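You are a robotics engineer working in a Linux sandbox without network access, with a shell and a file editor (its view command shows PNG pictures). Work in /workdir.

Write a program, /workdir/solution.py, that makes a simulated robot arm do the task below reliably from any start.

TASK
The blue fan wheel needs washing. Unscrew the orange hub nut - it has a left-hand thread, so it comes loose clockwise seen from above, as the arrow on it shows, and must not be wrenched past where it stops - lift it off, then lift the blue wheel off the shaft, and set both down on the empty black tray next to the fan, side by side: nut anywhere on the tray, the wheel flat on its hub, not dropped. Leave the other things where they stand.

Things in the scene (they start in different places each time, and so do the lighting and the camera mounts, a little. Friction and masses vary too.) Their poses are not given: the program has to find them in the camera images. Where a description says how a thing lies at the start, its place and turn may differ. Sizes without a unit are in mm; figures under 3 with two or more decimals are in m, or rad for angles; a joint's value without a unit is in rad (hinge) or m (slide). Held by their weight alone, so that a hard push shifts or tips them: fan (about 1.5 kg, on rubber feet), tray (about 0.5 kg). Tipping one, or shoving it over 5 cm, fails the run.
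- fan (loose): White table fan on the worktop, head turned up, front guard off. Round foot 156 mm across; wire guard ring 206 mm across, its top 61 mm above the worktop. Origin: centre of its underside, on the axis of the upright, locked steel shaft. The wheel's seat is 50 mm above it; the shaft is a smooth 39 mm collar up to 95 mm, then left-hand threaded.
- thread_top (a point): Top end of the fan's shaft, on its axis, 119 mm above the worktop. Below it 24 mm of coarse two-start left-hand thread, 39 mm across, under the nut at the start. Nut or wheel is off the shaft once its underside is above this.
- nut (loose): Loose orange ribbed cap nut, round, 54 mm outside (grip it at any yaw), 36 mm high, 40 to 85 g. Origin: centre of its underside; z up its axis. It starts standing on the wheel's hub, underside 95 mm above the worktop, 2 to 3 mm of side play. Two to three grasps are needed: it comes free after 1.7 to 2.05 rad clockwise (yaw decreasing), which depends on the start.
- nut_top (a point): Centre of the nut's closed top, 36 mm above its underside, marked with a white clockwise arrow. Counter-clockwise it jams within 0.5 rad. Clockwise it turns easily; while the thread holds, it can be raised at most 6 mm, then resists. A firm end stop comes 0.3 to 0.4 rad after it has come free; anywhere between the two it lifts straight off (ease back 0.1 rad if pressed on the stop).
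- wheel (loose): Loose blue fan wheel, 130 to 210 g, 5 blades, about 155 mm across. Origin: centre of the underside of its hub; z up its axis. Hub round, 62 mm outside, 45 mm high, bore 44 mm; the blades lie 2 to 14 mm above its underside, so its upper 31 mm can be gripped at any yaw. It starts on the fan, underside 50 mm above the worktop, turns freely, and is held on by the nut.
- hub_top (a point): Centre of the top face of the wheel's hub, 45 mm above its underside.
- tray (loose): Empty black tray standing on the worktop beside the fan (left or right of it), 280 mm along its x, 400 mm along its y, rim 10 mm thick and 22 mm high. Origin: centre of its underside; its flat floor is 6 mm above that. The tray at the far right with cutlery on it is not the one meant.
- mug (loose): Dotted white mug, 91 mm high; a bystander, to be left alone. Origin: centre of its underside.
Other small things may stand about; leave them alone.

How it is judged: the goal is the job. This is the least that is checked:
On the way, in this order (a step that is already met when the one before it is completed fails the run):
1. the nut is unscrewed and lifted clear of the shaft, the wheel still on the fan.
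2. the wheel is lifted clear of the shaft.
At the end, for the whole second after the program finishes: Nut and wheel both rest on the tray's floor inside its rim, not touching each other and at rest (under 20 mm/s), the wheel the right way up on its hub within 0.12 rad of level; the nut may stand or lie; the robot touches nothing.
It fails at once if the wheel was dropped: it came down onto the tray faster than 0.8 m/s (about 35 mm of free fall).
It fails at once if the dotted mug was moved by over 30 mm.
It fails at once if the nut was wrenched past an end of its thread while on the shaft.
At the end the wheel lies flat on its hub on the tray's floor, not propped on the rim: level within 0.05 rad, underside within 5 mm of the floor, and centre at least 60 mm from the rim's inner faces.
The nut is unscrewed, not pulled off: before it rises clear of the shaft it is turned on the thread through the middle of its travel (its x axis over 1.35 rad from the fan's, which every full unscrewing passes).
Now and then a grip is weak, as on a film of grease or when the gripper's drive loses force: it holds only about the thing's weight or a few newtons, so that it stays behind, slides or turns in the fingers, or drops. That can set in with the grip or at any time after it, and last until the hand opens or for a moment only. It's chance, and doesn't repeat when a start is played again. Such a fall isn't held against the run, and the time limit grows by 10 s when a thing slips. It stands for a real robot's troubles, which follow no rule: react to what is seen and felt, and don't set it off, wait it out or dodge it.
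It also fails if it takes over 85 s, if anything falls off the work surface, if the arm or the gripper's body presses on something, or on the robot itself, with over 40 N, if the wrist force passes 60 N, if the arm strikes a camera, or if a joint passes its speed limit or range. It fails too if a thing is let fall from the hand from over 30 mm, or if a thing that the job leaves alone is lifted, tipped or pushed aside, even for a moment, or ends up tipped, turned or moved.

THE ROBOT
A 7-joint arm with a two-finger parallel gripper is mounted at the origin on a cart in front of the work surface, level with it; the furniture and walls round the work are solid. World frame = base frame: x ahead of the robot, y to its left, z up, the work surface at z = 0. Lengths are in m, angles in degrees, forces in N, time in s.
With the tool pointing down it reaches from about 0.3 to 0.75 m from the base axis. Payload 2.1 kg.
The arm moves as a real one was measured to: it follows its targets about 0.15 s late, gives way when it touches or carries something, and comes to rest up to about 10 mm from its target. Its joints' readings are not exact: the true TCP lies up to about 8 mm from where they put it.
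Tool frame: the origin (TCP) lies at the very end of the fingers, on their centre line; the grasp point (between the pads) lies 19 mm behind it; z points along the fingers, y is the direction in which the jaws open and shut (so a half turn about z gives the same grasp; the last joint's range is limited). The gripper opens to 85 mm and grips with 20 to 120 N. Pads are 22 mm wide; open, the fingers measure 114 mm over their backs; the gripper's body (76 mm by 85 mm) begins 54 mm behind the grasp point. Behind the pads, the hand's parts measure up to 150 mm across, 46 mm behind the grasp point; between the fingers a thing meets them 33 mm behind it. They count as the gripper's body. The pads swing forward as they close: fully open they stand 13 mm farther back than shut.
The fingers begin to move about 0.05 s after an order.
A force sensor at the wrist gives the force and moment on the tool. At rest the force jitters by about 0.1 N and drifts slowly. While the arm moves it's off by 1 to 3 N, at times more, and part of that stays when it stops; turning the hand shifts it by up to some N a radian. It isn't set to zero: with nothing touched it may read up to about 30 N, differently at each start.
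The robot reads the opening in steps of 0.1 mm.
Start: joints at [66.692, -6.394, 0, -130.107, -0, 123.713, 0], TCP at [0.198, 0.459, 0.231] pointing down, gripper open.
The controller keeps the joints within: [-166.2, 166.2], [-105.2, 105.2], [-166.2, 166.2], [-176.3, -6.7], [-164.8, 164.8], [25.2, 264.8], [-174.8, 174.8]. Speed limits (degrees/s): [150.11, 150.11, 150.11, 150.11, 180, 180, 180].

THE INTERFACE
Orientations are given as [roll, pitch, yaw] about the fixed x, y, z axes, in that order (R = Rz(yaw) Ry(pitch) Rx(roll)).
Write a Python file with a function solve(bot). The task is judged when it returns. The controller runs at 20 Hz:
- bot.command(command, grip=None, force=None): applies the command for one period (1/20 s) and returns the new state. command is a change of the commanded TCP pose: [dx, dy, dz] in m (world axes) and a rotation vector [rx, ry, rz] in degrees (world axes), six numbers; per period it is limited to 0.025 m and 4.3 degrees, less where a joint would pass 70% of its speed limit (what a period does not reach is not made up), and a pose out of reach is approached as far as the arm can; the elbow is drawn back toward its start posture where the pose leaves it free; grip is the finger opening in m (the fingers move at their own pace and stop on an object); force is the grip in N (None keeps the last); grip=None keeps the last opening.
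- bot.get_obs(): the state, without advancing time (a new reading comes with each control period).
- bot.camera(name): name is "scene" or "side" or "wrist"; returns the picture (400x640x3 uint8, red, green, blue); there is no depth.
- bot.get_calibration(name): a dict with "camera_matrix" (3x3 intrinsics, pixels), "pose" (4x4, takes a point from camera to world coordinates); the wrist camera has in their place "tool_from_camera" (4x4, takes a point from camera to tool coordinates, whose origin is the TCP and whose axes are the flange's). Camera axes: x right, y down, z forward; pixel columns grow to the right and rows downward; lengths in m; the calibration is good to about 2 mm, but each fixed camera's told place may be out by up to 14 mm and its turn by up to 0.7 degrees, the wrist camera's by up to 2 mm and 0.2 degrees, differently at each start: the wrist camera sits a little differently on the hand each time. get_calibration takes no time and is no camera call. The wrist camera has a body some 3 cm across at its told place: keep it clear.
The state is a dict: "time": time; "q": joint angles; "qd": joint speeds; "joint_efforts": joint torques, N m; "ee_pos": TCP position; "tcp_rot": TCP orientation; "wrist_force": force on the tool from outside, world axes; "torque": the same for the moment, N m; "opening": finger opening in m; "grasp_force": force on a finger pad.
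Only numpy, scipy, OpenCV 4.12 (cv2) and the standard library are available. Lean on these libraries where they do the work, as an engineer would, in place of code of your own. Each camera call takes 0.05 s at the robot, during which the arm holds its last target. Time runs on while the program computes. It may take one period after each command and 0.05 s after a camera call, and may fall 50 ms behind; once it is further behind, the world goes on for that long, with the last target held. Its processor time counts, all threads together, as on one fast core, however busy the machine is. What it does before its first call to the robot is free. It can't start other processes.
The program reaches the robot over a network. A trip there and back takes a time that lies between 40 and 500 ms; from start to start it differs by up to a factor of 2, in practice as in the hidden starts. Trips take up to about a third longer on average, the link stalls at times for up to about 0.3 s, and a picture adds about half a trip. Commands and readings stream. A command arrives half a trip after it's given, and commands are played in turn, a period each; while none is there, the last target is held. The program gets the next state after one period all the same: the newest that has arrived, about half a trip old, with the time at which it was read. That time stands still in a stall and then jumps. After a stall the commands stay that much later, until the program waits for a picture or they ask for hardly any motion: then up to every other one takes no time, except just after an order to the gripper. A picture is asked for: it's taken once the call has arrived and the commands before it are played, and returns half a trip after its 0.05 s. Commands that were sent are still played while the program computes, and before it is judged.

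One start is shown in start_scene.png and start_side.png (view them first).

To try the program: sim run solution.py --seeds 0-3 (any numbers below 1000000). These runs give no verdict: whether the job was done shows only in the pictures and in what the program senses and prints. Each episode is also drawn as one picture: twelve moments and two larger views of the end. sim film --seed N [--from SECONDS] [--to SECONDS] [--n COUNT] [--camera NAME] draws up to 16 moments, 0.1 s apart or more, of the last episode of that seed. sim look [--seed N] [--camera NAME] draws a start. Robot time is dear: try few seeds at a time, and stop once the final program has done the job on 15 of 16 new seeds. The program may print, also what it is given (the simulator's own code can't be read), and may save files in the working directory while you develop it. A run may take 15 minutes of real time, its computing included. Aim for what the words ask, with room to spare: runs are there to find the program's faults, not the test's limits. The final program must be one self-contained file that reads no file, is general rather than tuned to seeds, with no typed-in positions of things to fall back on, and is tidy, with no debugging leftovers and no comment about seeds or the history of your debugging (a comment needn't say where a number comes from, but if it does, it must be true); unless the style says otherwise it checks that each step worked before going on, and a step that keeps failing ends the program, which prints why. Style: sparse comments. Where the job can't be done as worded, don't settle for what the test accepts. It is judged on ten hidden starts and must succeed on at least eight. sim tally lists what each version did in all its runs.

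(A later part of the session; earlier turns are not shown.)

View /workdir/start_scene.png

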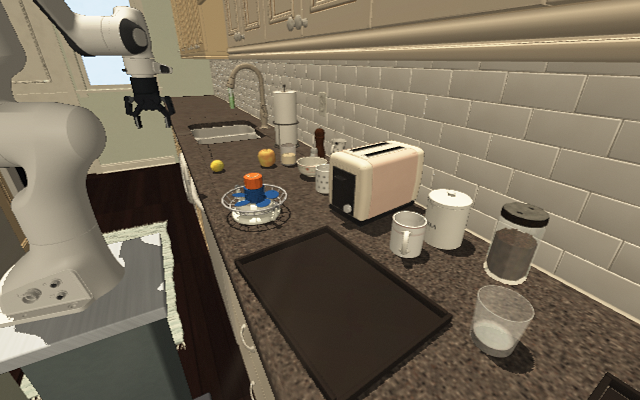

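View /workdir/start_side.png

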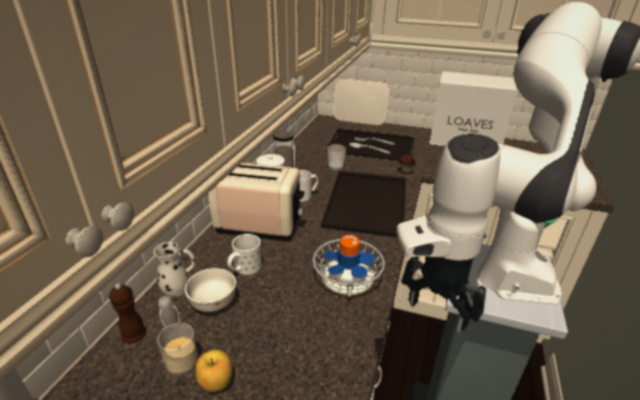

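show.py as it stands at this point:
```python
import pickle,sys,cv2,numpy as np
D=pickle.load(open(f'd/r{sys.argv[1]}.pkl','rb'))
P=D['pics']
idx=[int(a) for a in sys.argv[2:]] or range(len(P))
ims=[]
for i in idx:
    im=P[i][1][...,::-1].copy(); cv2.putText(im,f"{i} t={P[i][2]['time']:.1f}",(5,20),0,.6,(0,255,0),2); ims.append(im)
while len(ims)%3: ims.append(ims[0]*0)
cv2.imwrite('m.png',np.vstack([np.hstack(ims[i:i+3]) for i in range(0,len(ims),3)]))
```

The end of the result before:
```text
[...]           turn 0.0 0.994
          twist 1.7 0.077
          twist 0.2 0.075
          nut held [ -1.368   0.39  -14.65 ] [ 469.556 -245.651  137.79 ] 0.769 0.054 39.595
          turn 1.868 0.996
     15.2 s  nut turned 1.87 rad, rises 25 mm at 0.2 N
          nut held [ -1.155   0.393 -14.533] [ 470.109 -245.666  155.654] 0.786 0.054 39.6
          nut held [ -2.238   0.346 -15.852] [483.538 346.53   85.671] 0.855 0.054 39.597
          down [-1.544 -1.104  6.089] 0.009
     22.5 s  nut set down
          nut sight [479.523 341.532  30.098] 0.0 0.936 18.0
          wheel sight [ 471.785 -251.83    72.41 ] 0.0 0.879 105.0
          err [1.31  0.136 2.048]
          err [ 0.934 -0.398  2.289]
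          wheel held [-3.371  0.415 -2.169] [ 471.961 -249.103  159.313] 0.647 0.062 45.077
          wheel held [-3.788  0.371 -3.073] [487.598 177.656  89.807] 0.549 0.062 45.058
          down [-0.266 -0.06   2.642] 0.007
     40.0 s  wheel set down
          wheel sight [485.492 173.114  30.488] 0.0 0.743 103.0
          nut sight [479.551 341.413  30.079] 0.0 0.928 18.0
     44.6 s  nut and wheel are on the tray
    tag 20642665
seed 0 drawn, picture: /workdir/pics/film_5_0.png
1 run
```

View /workdir/pics/film_5_0.png

```bash
cd /workdir; python3 show.py 20642665; cat > lg.py <<'E'
import pickle,sys,numpy as np
np.set_printoptions(precision=1,suppress=True,linewidth=200,floatmode='fixed')
D=pickle.load(open(f'd/r{sys.argv[1]}.pkl','rb'));a,b,n=float(sys.argv[2]),float(sys.argv[3]),int(sys.argv[4])
o=D['log'][0][3];P=o['ee_pos'].copy();F=o['wrist_force'];Y=o['tcp_rot'][2];first=True
for i,(c,g,f,o) in enumerate(D['log']):
    P=P+c[:3];Y+=c[5]
    if a<=o['time']<=b:
        if first: F=o['wrist_force'];T=o['torque'];first=False
        if i%n==0: print('%.2f'%o['time'],P*1e3,o['ee_pos']*1e3,'%.1f'%Y,(o['tcp_rot']-[180,0,0]+180)%360-180,o['wrist_force']-F,'%.2f'%(o['torque']-T)[2],'%.1f %.0f'%(o['opening']*1e3,o['grasp_force']))
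E
python3 lg.py 20642665 5.7 41 5
```

View /workdir/m.png

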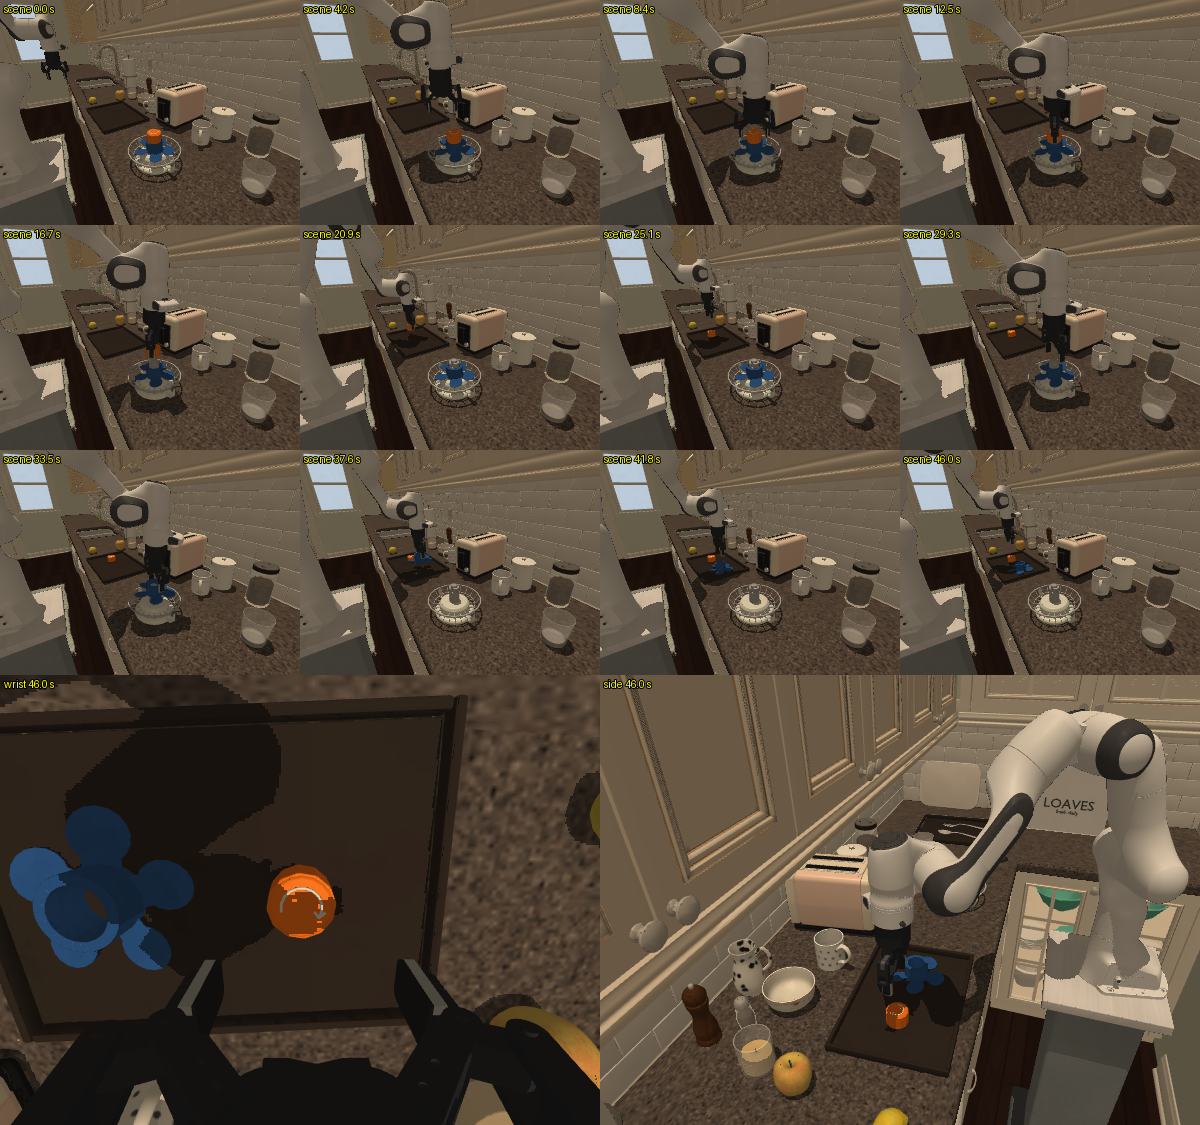

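```text
5.92 [ 472.0 -251.5  170.8] [ 467.6 -249.8  169.4] 63.8 [-0.7  0.1 63.1] [0.0 0.0 0.0] 0.00 85.4 0
6.17 [ 474.0 -250.6  170.6] [ 469.3 -248.3  170.1] 64.1 [-0.8  0.1 63.3] [-0.3 -0.2  0.4] 0.00 85.4 0
6.42 [ 474.0 -250.6  170.6] [ 471.2 -246.5  170.6] 64.1 [-0.9 -0.0 63.5] [-0.3 -0.0 -0.2] -0.01 85.4 0
6.67 [ 474.0 -250.6  169.9] [ 470.9 -246.9  170.3] 64.1 [-0.8 -0.1 63.5] [-0.1  0.0  0.0] -0.01 85.4 0
6.92 [ 474.0 -250.6  150.0] [ 471.1 -246.5  169.9] 64.1 [-0.8 -0.2 63.5] [-0.3  0.2  0.6] -0.01 85.4 0
7.17 [ 474.0 -250.6  119.2] [ 468.4 -246.8  153.1] 64.1 [-0.0  0.2 63.5] [-0.4  0.4  1.0] -0.00 85.4 0
7.42 [ 474.0 -250.6   99.3] [ 467.2 -247.9  118.6] 64.1 [ 0.3  0.9 63.7] [-0.6  0.5 -0.2] -0.01 85.4 0
7.67 [ 474.0 -250.6   98.6] [ 468.5 -249.0   98.7] 64.1 [ 0.3  1.0 63.8] [-0.3  0.1 -0.7] -0.01 85.4 0
7.92 [ 474.0 -250.6   98.6] [ 469.5 -249.2   97.7] 64.1 [ 0.1  0.8 63.7] [-0.0  0.2  0.2] -0.00 85.4 0
8.18 [ 474.8 -250.2  101.5] [ 470.0 -248.7   97.4] 64.1 [ 0.1  0.6 63.7] [-0.2  0.2 -0.1] -0.01 85.4 0
8.43 [ 474.8 -250.2  101.5] [ 472.1 -248.4   98.5] 64.1 [-0.1  0.4 63.8] [-0.1 -0.0  0.1] -0.00 85.4 0
8.68 [ 473.1 -250.7  103.8] [ 472.1 -248.1   98.2] 64.1 [-0.1  0.3 63.7] [-0.2 -0.1 -0.1] -0.01 85.4 0
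8.93 [ 473.1 -250.7  103.8] [ 472.1 -248.9   98.9] 64.1 [-0.2  0.1 63.6] [-0.3 -0.1  0.1] -0.00 85.4 0
9.18 [ 473.1 -250.7  103.8] [ 472.5 -248.7   99.4] 64.1 [-0.2 -0.0 63.6] [-0.2 -0.0 -0.0] 0.01 85.4 0
9.43 [ 473.1 -250.7  103.8] [ 472.6 -248.3   99.3] 64.1 [-0.2 -0.2 63.6] [-0.1  0.0  0.1] 0.00 85.4 0
9.68 [ 473.1 -250.7  103.8] [ 472.8 -248.0   99.2] 64.1 [-0.2 -0.3 63.5] [-0.4 -0.1 -0.0] 0.00 57.9 0
10.16 [ 473.1 -250.7  103.8] [ 473.4 -248.0  100.3] 63.9 [-0.3 -0.5 63.5] [-0.1 -0.1 -0.9] -0.01 54.4 37
10.41 [ 473.1 -250.7  103.8] [ 473.4 -248.0  100.3] 58.9 [-0.3 -0.5 63.5] [-0.1  0.1 -0.8] -0.00 54.4 37
10.66 [ 473.1 -250.7  103.8] [ 473.2 -248.5  100.3] 48.2 [-0.3 -0.5 59.6] [ 0.5 -0.5 -0.3] 0.00 54.4 37
10.91 [ 473.1 -250.7  103.8] [ 473.2 -248.5  100.2] 33.7 [-0.2 -0.5 49.7] [ 1.1 -0.6 -0.6] 0.00 54.4 37
11.16 [ 473.1 -250.7  103.8] [ 473.2 -248.5  100.3] 17.1 [-0.1 -0.6 35.7] [ 0.3  0.0 -0.9] 0.02 54.4 37
11.41 [ 473.1 -250.7  103.8] [ 472.9 -249.1  100.3] 0.3 [ 0.1 -0.6 19.5] [ 1.7 -1.8 -1.3] 0.02 54.4 37
11.66 [ 473.1 -250.7  103.8] [ 472.7 -249.6  100.5] -14.8 [ 0.1 -0.5  2.9] [ 1.8 -2.0  0.0] 0.04 54.4 37
11.91 [ 473.1 -250.7  103.8] [ 472.6 -249.8  100.6] -26.4 [  0.1  -0.4 -12.2] [ 2.2 -2.2 -0.1] 0.05 54.4 37
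12.16 [ 473.1 -250.7  103.8] [ 472.6 -250.0  100.7] -32.7 [  0.1  -0.4 -24.0] [ 1.8 -2.4 -1.0] 0.06 54.4 37
12.41 [ 473.1 -250.7  103.8] [ 472.6 -250.0  100.7] -33.3 [  0.1  -0.4 -30.8] [ 1.2 -2.5 -0.7] 0.07 54.4 37
12.66 [ 473.1 -250.7  103.8] [ 472.6 -250.0  100.7] -33.3 [  0.1  -0.4 -32.3] [ 1.7 -2.8 -0.4] 0.07 54.4 37
12.91 [ 473.1 -250.7  103.8] [ 472.6 -250.0  100.7] -34.2 [  0.1  -0.4 -32.5] [ 1.6 -2.9 -0.6] 0.07 54.4 37
13.16 [ 473.1 -250.7  103.8] [ 472.9 -249.4  100.7] -40.5 [  0.2  -0.4 -33.6] [ 1.7 -2.9 -0.4] 0.08 54.4 37
13.41 [ 473.1 -250.7  103.8] [ 472.9 -249.3  100.7] -44.8 [  0.2  -0.3 -39.1] [ 1.6 -3.0 -0.6] 0.08 54.4 37
13.66 [ 473.1 -250.7  103.8] [ 473.1 -249.1  100.6] -44.8 [  0.3  -0.3 -43.3] [ 1.3 -3.4 -0.6] 0.09 54.4 37
13.91 [ 473.1 -250.7  103.8] [ 473.1 -249.0  100.5] -44.8 [  0.4  -0.3 -44.0] [ 1.3 -3.3 -0.4] 0.08 54.4 37
14.16 [ 468.4 -248.3  110.4] [ 473.2 -248.6  100.4] -44.8 [  0.4  -0.2 -44.1] [ 1.3 -3.2 -0.5] 0.09 54.4 37
14.41 [ 466.0 -247.0  122.0] [ 472.5 -248.1  103.1] -44.8 [  0.5   0.0 -44.2] [ 1.4 -4.2 -1.3] 0.08 54.4 37
14.66 [ 466.0 -247.0  127.8] [ 471.9 -248.2  116.1] -44.8 [  0.4   0.4 -44.2] [ 0.9 -4.4 -0.9] 0.08 54.3 40
14.91 [ 466.0 -247.0  127.8] [ 471.2 -246.0  123.2] -44.8 [  0.5   0.5 -44.2] [ 1.2 -3.4 -0.5] 0.09 54.3 40
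15.39 [ 466.0 -247.0  132.1] [ 470.8 -246.0  123.1] -44.8 [  0.5   0.6 -44.2] [ 1.3 -3.4 -0.6] 0.07 54.3 40
15.64 [ 466.0 -247.0  144.2] [ 471.4 -246.2  125.9] -44.8 [  0.5   0.6 -44.2] [ 1.8 -3.7 -1.5] 0.08 54.3 40
15.89 [ 466.0 -247.0  144.2] [ 472.0 -246.4  140.7] -44.8 [  0.6   0.5 -44.2] [ 1.4 -3.2 -0.2] 0.08 54.3 40
16.14 [ 466.0 -247.0  144.2] [ 471.1 -246.0  141.1] -44.8 [  0.6   0.7 -44.2] [ 1.4 -3.2 -0.7] 0.08 54.3 40
16.57 [ 468.1 -239.2  141.5] [ 471.2 -246.0  141.1] -44.1 [  0.6   0.7 -44.2] [ 1.2 -3.3 -0.7] 0.09 54.3 40
16.82 [ 474.1 -208.6  134.0] [ 471.6 -236.3  137.7] -41.7 [  0.5   1.1 -43.5] [ 1.6 -3.5  0.3] 0.07 54.3 40
17.07 [ 475.2 -163.6  111.3] [ 476.3 -202.3  127.0] -37.8 [  0.7   1.2 -41.1] [ 2.0 -4.8 -0.5] 0.07 54.3 40
17.32 [ 476.6 -101.8   84.5] [ 474.4 -153.5  108.0] -32.8 [  0.6   1.1 -37.3] [ 0.6 -3.1 -0.4] 0.06 54.3 40
17.57 [478.3 -25.8  71.3] [472.3 -90.7  81.0] -27.1 [  0.6   0.9 -32.3] [ 1.1 -2.1 -1.9] 0.06 54.3 40
17.82 [480.0  56.6  71.3] [474.6 -12.5  70.4] -21.2 [  0.7   0.7 -26.5] [ 2.1 -3.1 -0.6] 0.06 54.3 40
18.07 [481.6 137.9  71.3] [473.3  69.0  72.5] -15.3 [  0.8   0.2 -20.6] [ 1.4 -1.4 -0.5] 0.06 54.3 40
18.32 [482.9 212.9  71.3] [474.2 148.3  76.2] -9.9 [  1.2  -0.8 -14.7] [ 2.2 -1.6  0.8] 0.05 54.3 40
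18.57 [484.1 276.1  71.3] [477.4 222.3  75.3] -5.3 [ 2.0 -1.6 -9.4] [ 0.8 -1.3 -0.2] 0.05 54.3 40
18.82 [484.9 322.5  71.3] [478.6 283.5  74.8] -1.9 [ 2.2 -1.6 -4.9] [ 1.5  0.3 -0.4] 0.04 54.3 40
19.07 [485.3 346.6  71.3] [478.8 328.5  74.3] -0.2 [ 2.3 -1.3 -1.5] [ 0.8 -1.4 -1.2] 0.04 54.3 40
19.32 [485.4 348.9  71.3] [480.9 349.6  72.5] 0.0 [ 2.2 -1.1  0.0] [ 1.6 -1.4 -0.7] 0.03 54.3 40
19.57 [485.4 348.9  71.3] [483.8 349.1  71.3] 0.0 [ 1.7 -1.2  0.0] [ 1.8 -1.8 -0.4] 0.03 54.3 40
19.82 [485.4 348.9  71.3] [484.8 348.2  70.7] 0.0 [ 1.3 -1.5  0.1] [ 1.4 -1.6 -0.5] 0.03 54.3 40
20.07 [485.4 348.9  71.3] [485.7 347.3  70.4] 0.0 [ 1.0 -1.7  0.2] [ 1.7 -1.5 -0.5] 0.04 54.3 40
20.51 [485.4 348.9  70.1] [486.3 347.1  69.8] 0.0 [ 0.7 -1.8 -0.2] [ 1.6 -1.6 -0.5] 0.04 54.3 40
20.76 [485.4 348.9  43.3] [486.2 346.8  69.0] 0.0 [ 0.6 -1.8 -0.3] [ 1.5 -1.6 -0.1] 0.05 54.3 40
21.01 [485.4 348.9  22.1] [479.3 341.8  44.6] 0.0 [-0.4 -0.4 -0.3] [ 1.0 -1.5 -0.5] 0.04 54.3 40
21.26 [485.4 348.9  22.1] [479.1 342.0  19.2] 0.0 [-0.4 -0.1 -0.3] [ 2.0 -1.8 -1.4] 0.03 54.3 40
21.51 [485.4 348.9  22.1] [482.8 344.8  21.4] 0.0 [-0.2 -0.5 -0.3] [ 1.6 -1.4 -0.6] 0.04 54.3 40
21.76 [485.4 348.9  19.1] [482.7 344.7  21.1] 0.0 [-0.2 -0.5 -0.3] [ 1.6 -1.5 -0.6] 0.03 54.3 40
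22.01 [485.4 348.9   8.6] [482.4 344.2  20.3] 0.0 [-0.3 -0.4 -0.3] [ 1.7 -1.3  0.0] 0.04 54.3 40
22.26 [485.4 348.9   5.6] [480.5 343.1  10.5] 0.0 [-0.4 -0.2 -0.3] [-6.0 -7.2 24.1] 0.07 54.4 42
22.51 [485.4 348.9   5.6] [481.3 343.6  10.8] 0.0 [-0.4 -0.3 -0.3] [-0.1 -2.8  6.2] 0.04 54.3 40
22.76 [485.4 348.9   5.6] [481.0 343.4   8.7] 0.0 [-0.4 -0.2 -0.3] [ 1.5 -1.6  0.1] 0.04 75.3 0
23.01 [485.4 348.9   5.6] [481.1 343.5   7.6] 0.0 [-0.4 -0.3 -0.3] [ 1.6 -1.5  0.2] 0.04 85.0 0
23.26 [478.9 344.3  57.5] [481.5 344.1   8.0] 0.0 [-0.3 -0.3 -0.3] [ 1.1 -1.9 -0.4] 0.05 85.0 0
23.51 [478.9 344.3  79.6] [489.9 348.7  48.8] 0.0 [-0.3 -0.5 -0.4] [ 2.0  0.3 -0.8] 0.05 85.0 0
23.76 [478.9 344.3  79.6] [485.2 346.3  86.1] 0.0 [-0.6 -0.2 -0.4] [ 1.6 -1.1  1.6] 0.05 85.0 0
24.01 [478.9 344.3  79.6] [479.8 341.6  79.3] 0.0 [-1.2  0.5 -0.4] [ 1.6 -1.5  0.4] 0.04 85.0 0
24.26 [477.7 343.0 100.2] [479.7 341.8  79.3] 0.0 [-1.2  0.5 -0.4] [ 1.9 -1.5  0.0] 0.03 85.0 0
24.51 [475.8 341.1 132.0] [484.4 344.5  92.1] 0.0 [-0.8 -0.0 -0.4] [ 1.3 -2.4 -1.7] 0.04 85.0 0
24.76 [475.8 341.1 132.0] [483.6 343.0 135.9] 0.0 [-0.7 -0.4 -0.4] [ 1.1 -1.8  1.6] 0.04 85.0 0
25.01 [475.8 341.1 132.0] [477.9 339.1 131.7] 0.0 [-1.2  0.3 -0.4] [ 1.4 -2.0 -0.4] 0.04 85.0 0
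25.45 [475.8 341.1 136.0] [477.9 338.9 131.6] 0.0 [-1.2  0.3 -0.4] [ 1.7 -1.6 -0.2] 0.04 85.0 0
25.70 [475.7 336.3 172.0] [479.3 339.9 133.4] 0.0 [-1.1  0.1 -0.4] [ 1.0 -2.0 -0.9] 0.05 85.0 0
25.95 [474.4 261.3 172.0] [484.8 334.3 166.0] 0.0 [-1.1 -0.3 -0.4] [1.7 1.2 2.0] 0.04 85.0 0
26.20 [472.7 163.8 172.0] [486.2 250.2 167.7] 0.0 [-2.5  1.4 -1.0] [ 1.4 -2.1 -2.0] 0.04 85.0 0
26.45 [470.9  55.8 172.0] [480.3 146.3 167.7] 0.0 [-2.5  3.0 -1.4] [ 2.0 -2.0 -0.2] 0.03 85.0 0
26.70 [469.3 -50.9 172.0] [473.4  38.9 169.6] -0.0 [-0.8  3.2 -1.9] [ 1.2 -1.0 -0.5] 0.03 85.0 0
26.92 [ 468.1 -144.6  172.0] [468.6 -51.7 170.2] -0.0 [ 0.3  2.7 -2.0] [ 2.1 -1.2 -0.7] 0.03 85.0 0
27.20 [ 467.3 -213.6  172.0] [ 459.9 -134.5  174.4] -0.0 [ 0.8  1.6 -1.6] [ 0.4 -5.3  0.3] 0.03 85.0 0
27.45 [ 466.9 -245.9  172.0] [ 461.8 -158.5  175.0] -0.0 [ 0.4  1.4 -0.7] [2.4 0.6 0.8] 0.04 85.0 0
27.70 [ 466.9 -246.9  172.0] [ 457.8 -232.8  175.1] -0.0 [-0.2  1.0 -1.0] [ 1.0 -3.1 -0.3] 0.03 85.0 0
27.95 [ 466.9 -246.9  172.0] [ 463.0 -248.2  172.0] -0.0 [-0.4  1.0 -0.6] [ 1.6 -2.2 -0.1] 0.04 85.0 0
28.20 [ 466.9 -246.9  172.0] [ 465.0 -246.1  171.6] -0.0 [-0.3  1.0 -0.3] [ 1.5 -1.6 -0.1] 0.03 85.0 0
28.88 [ 475.0 -252.9  140.2] [ 465.0 -246.4  171.3] -0.0 [-0.2  1.0 -0.3] [ 1.5 -1.7  0.2] 0.04 85.0 0
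29.12 [ 475.4 -253.7  130.4] [ 467.3 -249.8  144.1] -0.0 [-0.7  0.4 -0.3] [ 2.5 -1.6 -0.4] 0.03 85.0 0
29.38 [ 475.4 -253.7  130.4] [ 469.7 -252.3  125.2] -0.0 [-0.9  0.5 -0.3] [ 1.1 -1.6 -0.1] 0.04 85.0 0
29.62 [ 475.4 -253.7  130.4] [ 472.6 -253.8  127.6] -0.0 [-0.9  0.2 -0.4] [ 1.4 -1.5 -0.4] 0.05 85.0 0
29.88 [ 475.4 -253.7  118.3] [ 472.8 -253.1  127.2] -0.0 [-0.8  0.1 -0.4] [ 1.6 -1.4 -0.1] 0.05 85.0 0
30.12 [ 475.4 -253.7   87.2] [ 470.5 -251.7  120.8] -0.0 [-0.6  0.3 -0.4] [ 1.2 -1.7  1.7] 0.03 85.0 0
30.38 [ 475.4 -253.7   69.4] [ 468.1 -251.2   88.9] -0.0 [-0.8  0.6 -0.3] [ 2.0 -1.4 -1.8] 0.03 85.0 0
30.62 [ 475.4 -253.7   69.4] [ 469.8 -252.0   80.8] -0.0 [-0.8  0.4 -0.3] [ 1.3 -2.1  0.4] 0.04 85.0 0
30.88 [ 475.4 -253.7   69.4] [ 469.7 -252.0   69.6] -0.0 [-0.8  0.5 -0.3] [ 1.5 -1.6 -0.4] 0.05 85.0 0
31.12 [ 475.4 -253.7   69.4] [ 470.5 -252.0   69.4] -0.0 [-0.7  0.3 -0.3] [ 1.5 -1.8  0.1] 0.03 85.0 0
31.38 [ 476.7 -253.6   71.5] [ 470.8 -251.6   69.2] -0.0 [-0.6  0.2 -0.3] [ 1.6 -1.7 -0.0] 0.03 85.0 0
31.62 [ 477.6 -254.0   73.7] [ 472.5 -251.3   70.0] -0.0 [-0.5 -0.0 -0.3] [ 1.5 -1.6  0.3] 0.03 85.0 0
31.88 [ 477.6 -254.0   73.7] [ 473.5 -251.3   70.5] -0.0 [-0.4 -0.1 -0.3] [ 1.3 -1.4 -0.1] 0.05 85.0 0
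32.12 [ 477.6 -254.0   73.7] [ 475.5 -251.9   71.8] -0.0 [-0.4 -0.4 -0.3] [ 1.5 -1.5  0.0] 0.03 85.0 0
32.38 [ 477.6 -254.0   73.7] [ 476.8 -251.6   73.6] -0.0 [-0.4 -0.6 -0.3] [ 2.2 -1.7 -0.9] 0.04 61.7 65
32.62 [ 474.6 -252.4   78.0] [ 476.3 -251.5   73.1] -0.0 [-0.2 -0.6 -0.4] [ 1.5 -1.7 -1.8] 0.04 61.8 56
32.88 [ 470.5 -250.2   93.7] [ 476.4 -251.2   73.1] -0.0 [-0.2 -0.6 -0.4] [ 1.6 -1.8 -1.8] 0.05 62.2 45
33.12 [ 470.5 -250.2  114.0] [ 475.4 -250.0   75.1] -0.0 [ 0.3 -0.1 -0.4] [ 1.6 -1.2 -2.8] 0.04 62.2 45
33.38 [ 470.5 -250.2  135.8] [ 477.0 -250.3   93.0] -0.0 [ 0.5  0.0 -0.3] [ 1.3 -1.9 -1.6] 0.04 62.2 45
33.62 [ 470.5 -250.2  153.9] [ 476.8 -249.9  115.8] -0.0 [ 0.6 -0.0 -0.1] [ 2.1 -1.0 -1.8] 0.03 62.2 45
33.88 [ 470.5 -250.2  163.1] [ 476.7 -249.5  137.2] -0.0 [ 0.7 -0.1  0.1] [ 2.1 -2.1 -1.4] 0.04 62.2 45
34.12 [ 470.5 -250.2  163.4] [ 476.3 -249.1  152.7] -0.0 [ 0.8 -0.1  0.2] [ 1.7 -1.6 -1.5] 0.03 62.2 45
34.38 [ 470.5 -250.2  163.4] [ 475.6 -248.7  157.3] -0.0 [0.9 0.0 0.2] [ 1.7 -1.7 -2.0] 0.03 62.2 45
35.13 [ 473.5 -245.2  159.5] [ 475.3 -248.7  157.2] -0.0 [0.9 0.0 0.3] [ 1.8 -1.6 -1.9] 0.03 62.2 45
35.38 [ 479.4 -210.6  151.3] [ 476.2 -242.1  155.0] -0.0 [1.1 0.2 0.5] [ 1.7 -2.3 -1.0] 0.03 62.2 45
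35.63 [ 481.9 -148.0  151.3] [ 481.8 -203.5  142.4] -0.0 [1.4 0.4 0.7] [ 2.1 -2.2 -2.9] 0.03 62.2 45
35.88 [484.3 -86.0 109.5] [ 486.3 -136.4  142.9] -0.0 [1.4 0.5 1.1] [ 2.0 -1.5  0.5] 0.02 62.2 45
36.13 [487.4  -6.6  89.0] [478.0 -72.7 107.4] -0.0 [1.1 0.6 1.0] [-0.5 -3.0 -3.1] 0.02 62.2 45
36.38 [490.2  70.6  88.3] [482.0   7.1  88.2] 0.0 [1.0 0.3 1.2] [ 1.2 -1.3 -3.2] 0.03 62.2 45
36.63 [492.5 133.2  88.3] [482.2  80.0  88.6] 0.0 [ 0.8 -0.2  1.2] [ 1.8 -1.7 -2.1] 0.03 62.2 45
36.88 [493.8 171.2  88.3] [485.1 138.8  90.7] 0.0 [ 0.9 -1.0  1.0] [ 0.9 -0.9 -1.6] 0.03 62.2 45
37.13 [494.0 178.1  88.3] [488.3 175.0  88.5] 0.0 [ 1.2 -1.2  0.8] [ 1.5 -1.3 -2.0] 0.05 62.2 45
37.38 [494.0 178.1  88.3] [490.7 179.8  87.2] 0.0 [ 1.3 -1.2  0.5] [ 1.8 -1.9 -1.6] 0.04 62.2 45
37.63 [494.0 178.1  88.3] [491.4 177.9  86.9] 0.0 [ 1.1 -1.3  0.4] [ 1.6 -1.7 -1.8] 0.05 62.2 45
38.18 [494.0 178.1  67.1] [491.6 177.6  86.6] 0.0 [ 0.9 -1.3  0.4] [ 1.5 -1.6 -1.1] 0.03 62.2 45
38.43 [494.0 178.1  40.5] [485.6 176.0  68.7] 0.0 [0.6 0.1 0.4] [ 1.6 -2.5 -0.8] 0.03 62.2 45
38.68 [494.0 178.1  39.3] [484.1 176.0  37.4] 0.0 [0.7 0.6 0.4] [ 1.7 -1.8 -3.4] 0.02 62.2 45
38.93 [494.0 178.1  39.3] [488.8 177.6  36.8] 0.0 [0.8 0.1 0.5] [ 1.9 -1.4 -1.6] 0.04 62.2 45
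39.18 [494.0 178.1  38.9] [489.4 177.3  36.8] 0.0 [0.6 0.0 0.5] [ 1.4 -1.4 -1.8] 0.04 62.2 45
39.43 [494.0 178.1  30.1] [489.4 176.7  36.6] 0.0 [0.4 0.0 0.5] [ 1.5 -1.5 -1.8] 0.04 62.2 45
39.68 [494.0 178.1  25.1] [488.2 175.8  31.7] 0.0 [0.2 0.2 0.6] [ 1.9 -1.3 -1.2] 0.03 62.2 45
39.93 [494.0 178.1  25.1] [488.3 175.7  26.8] 0.0 [0.2 0.1 0.6] [ 1.0 -1.7  1.4] 0.04 62.2 45
40.18 [494.0 178.1  25.1] [488.6 175.6  26.7] 0.0 [0.1 0.0 0.6] [ 1.7 -1.5  0.0] 0.04 70.4 0
40.43 [494.0 178.1  25.1] [489.1 175.2  26.7] 0.0 [-0.0 -0.1  0.7] [ 1.6 -1.6  0.1] 0.03 85.0 0
40.68 [486.5 175.4  64.1] [489.3 175.0  26.7] 0.0 [-0.1 -0.1  0.7] [ 1.6 -1.8 -0.1] 0.04 85.0 0
40.93 [486.5 175.4  99.1] [497.1 176.5  55.2] 0.0 [-0.3 -0.1  0.3] [ 2.2 -1.2 -1.8] 0.03 85.0 0
```

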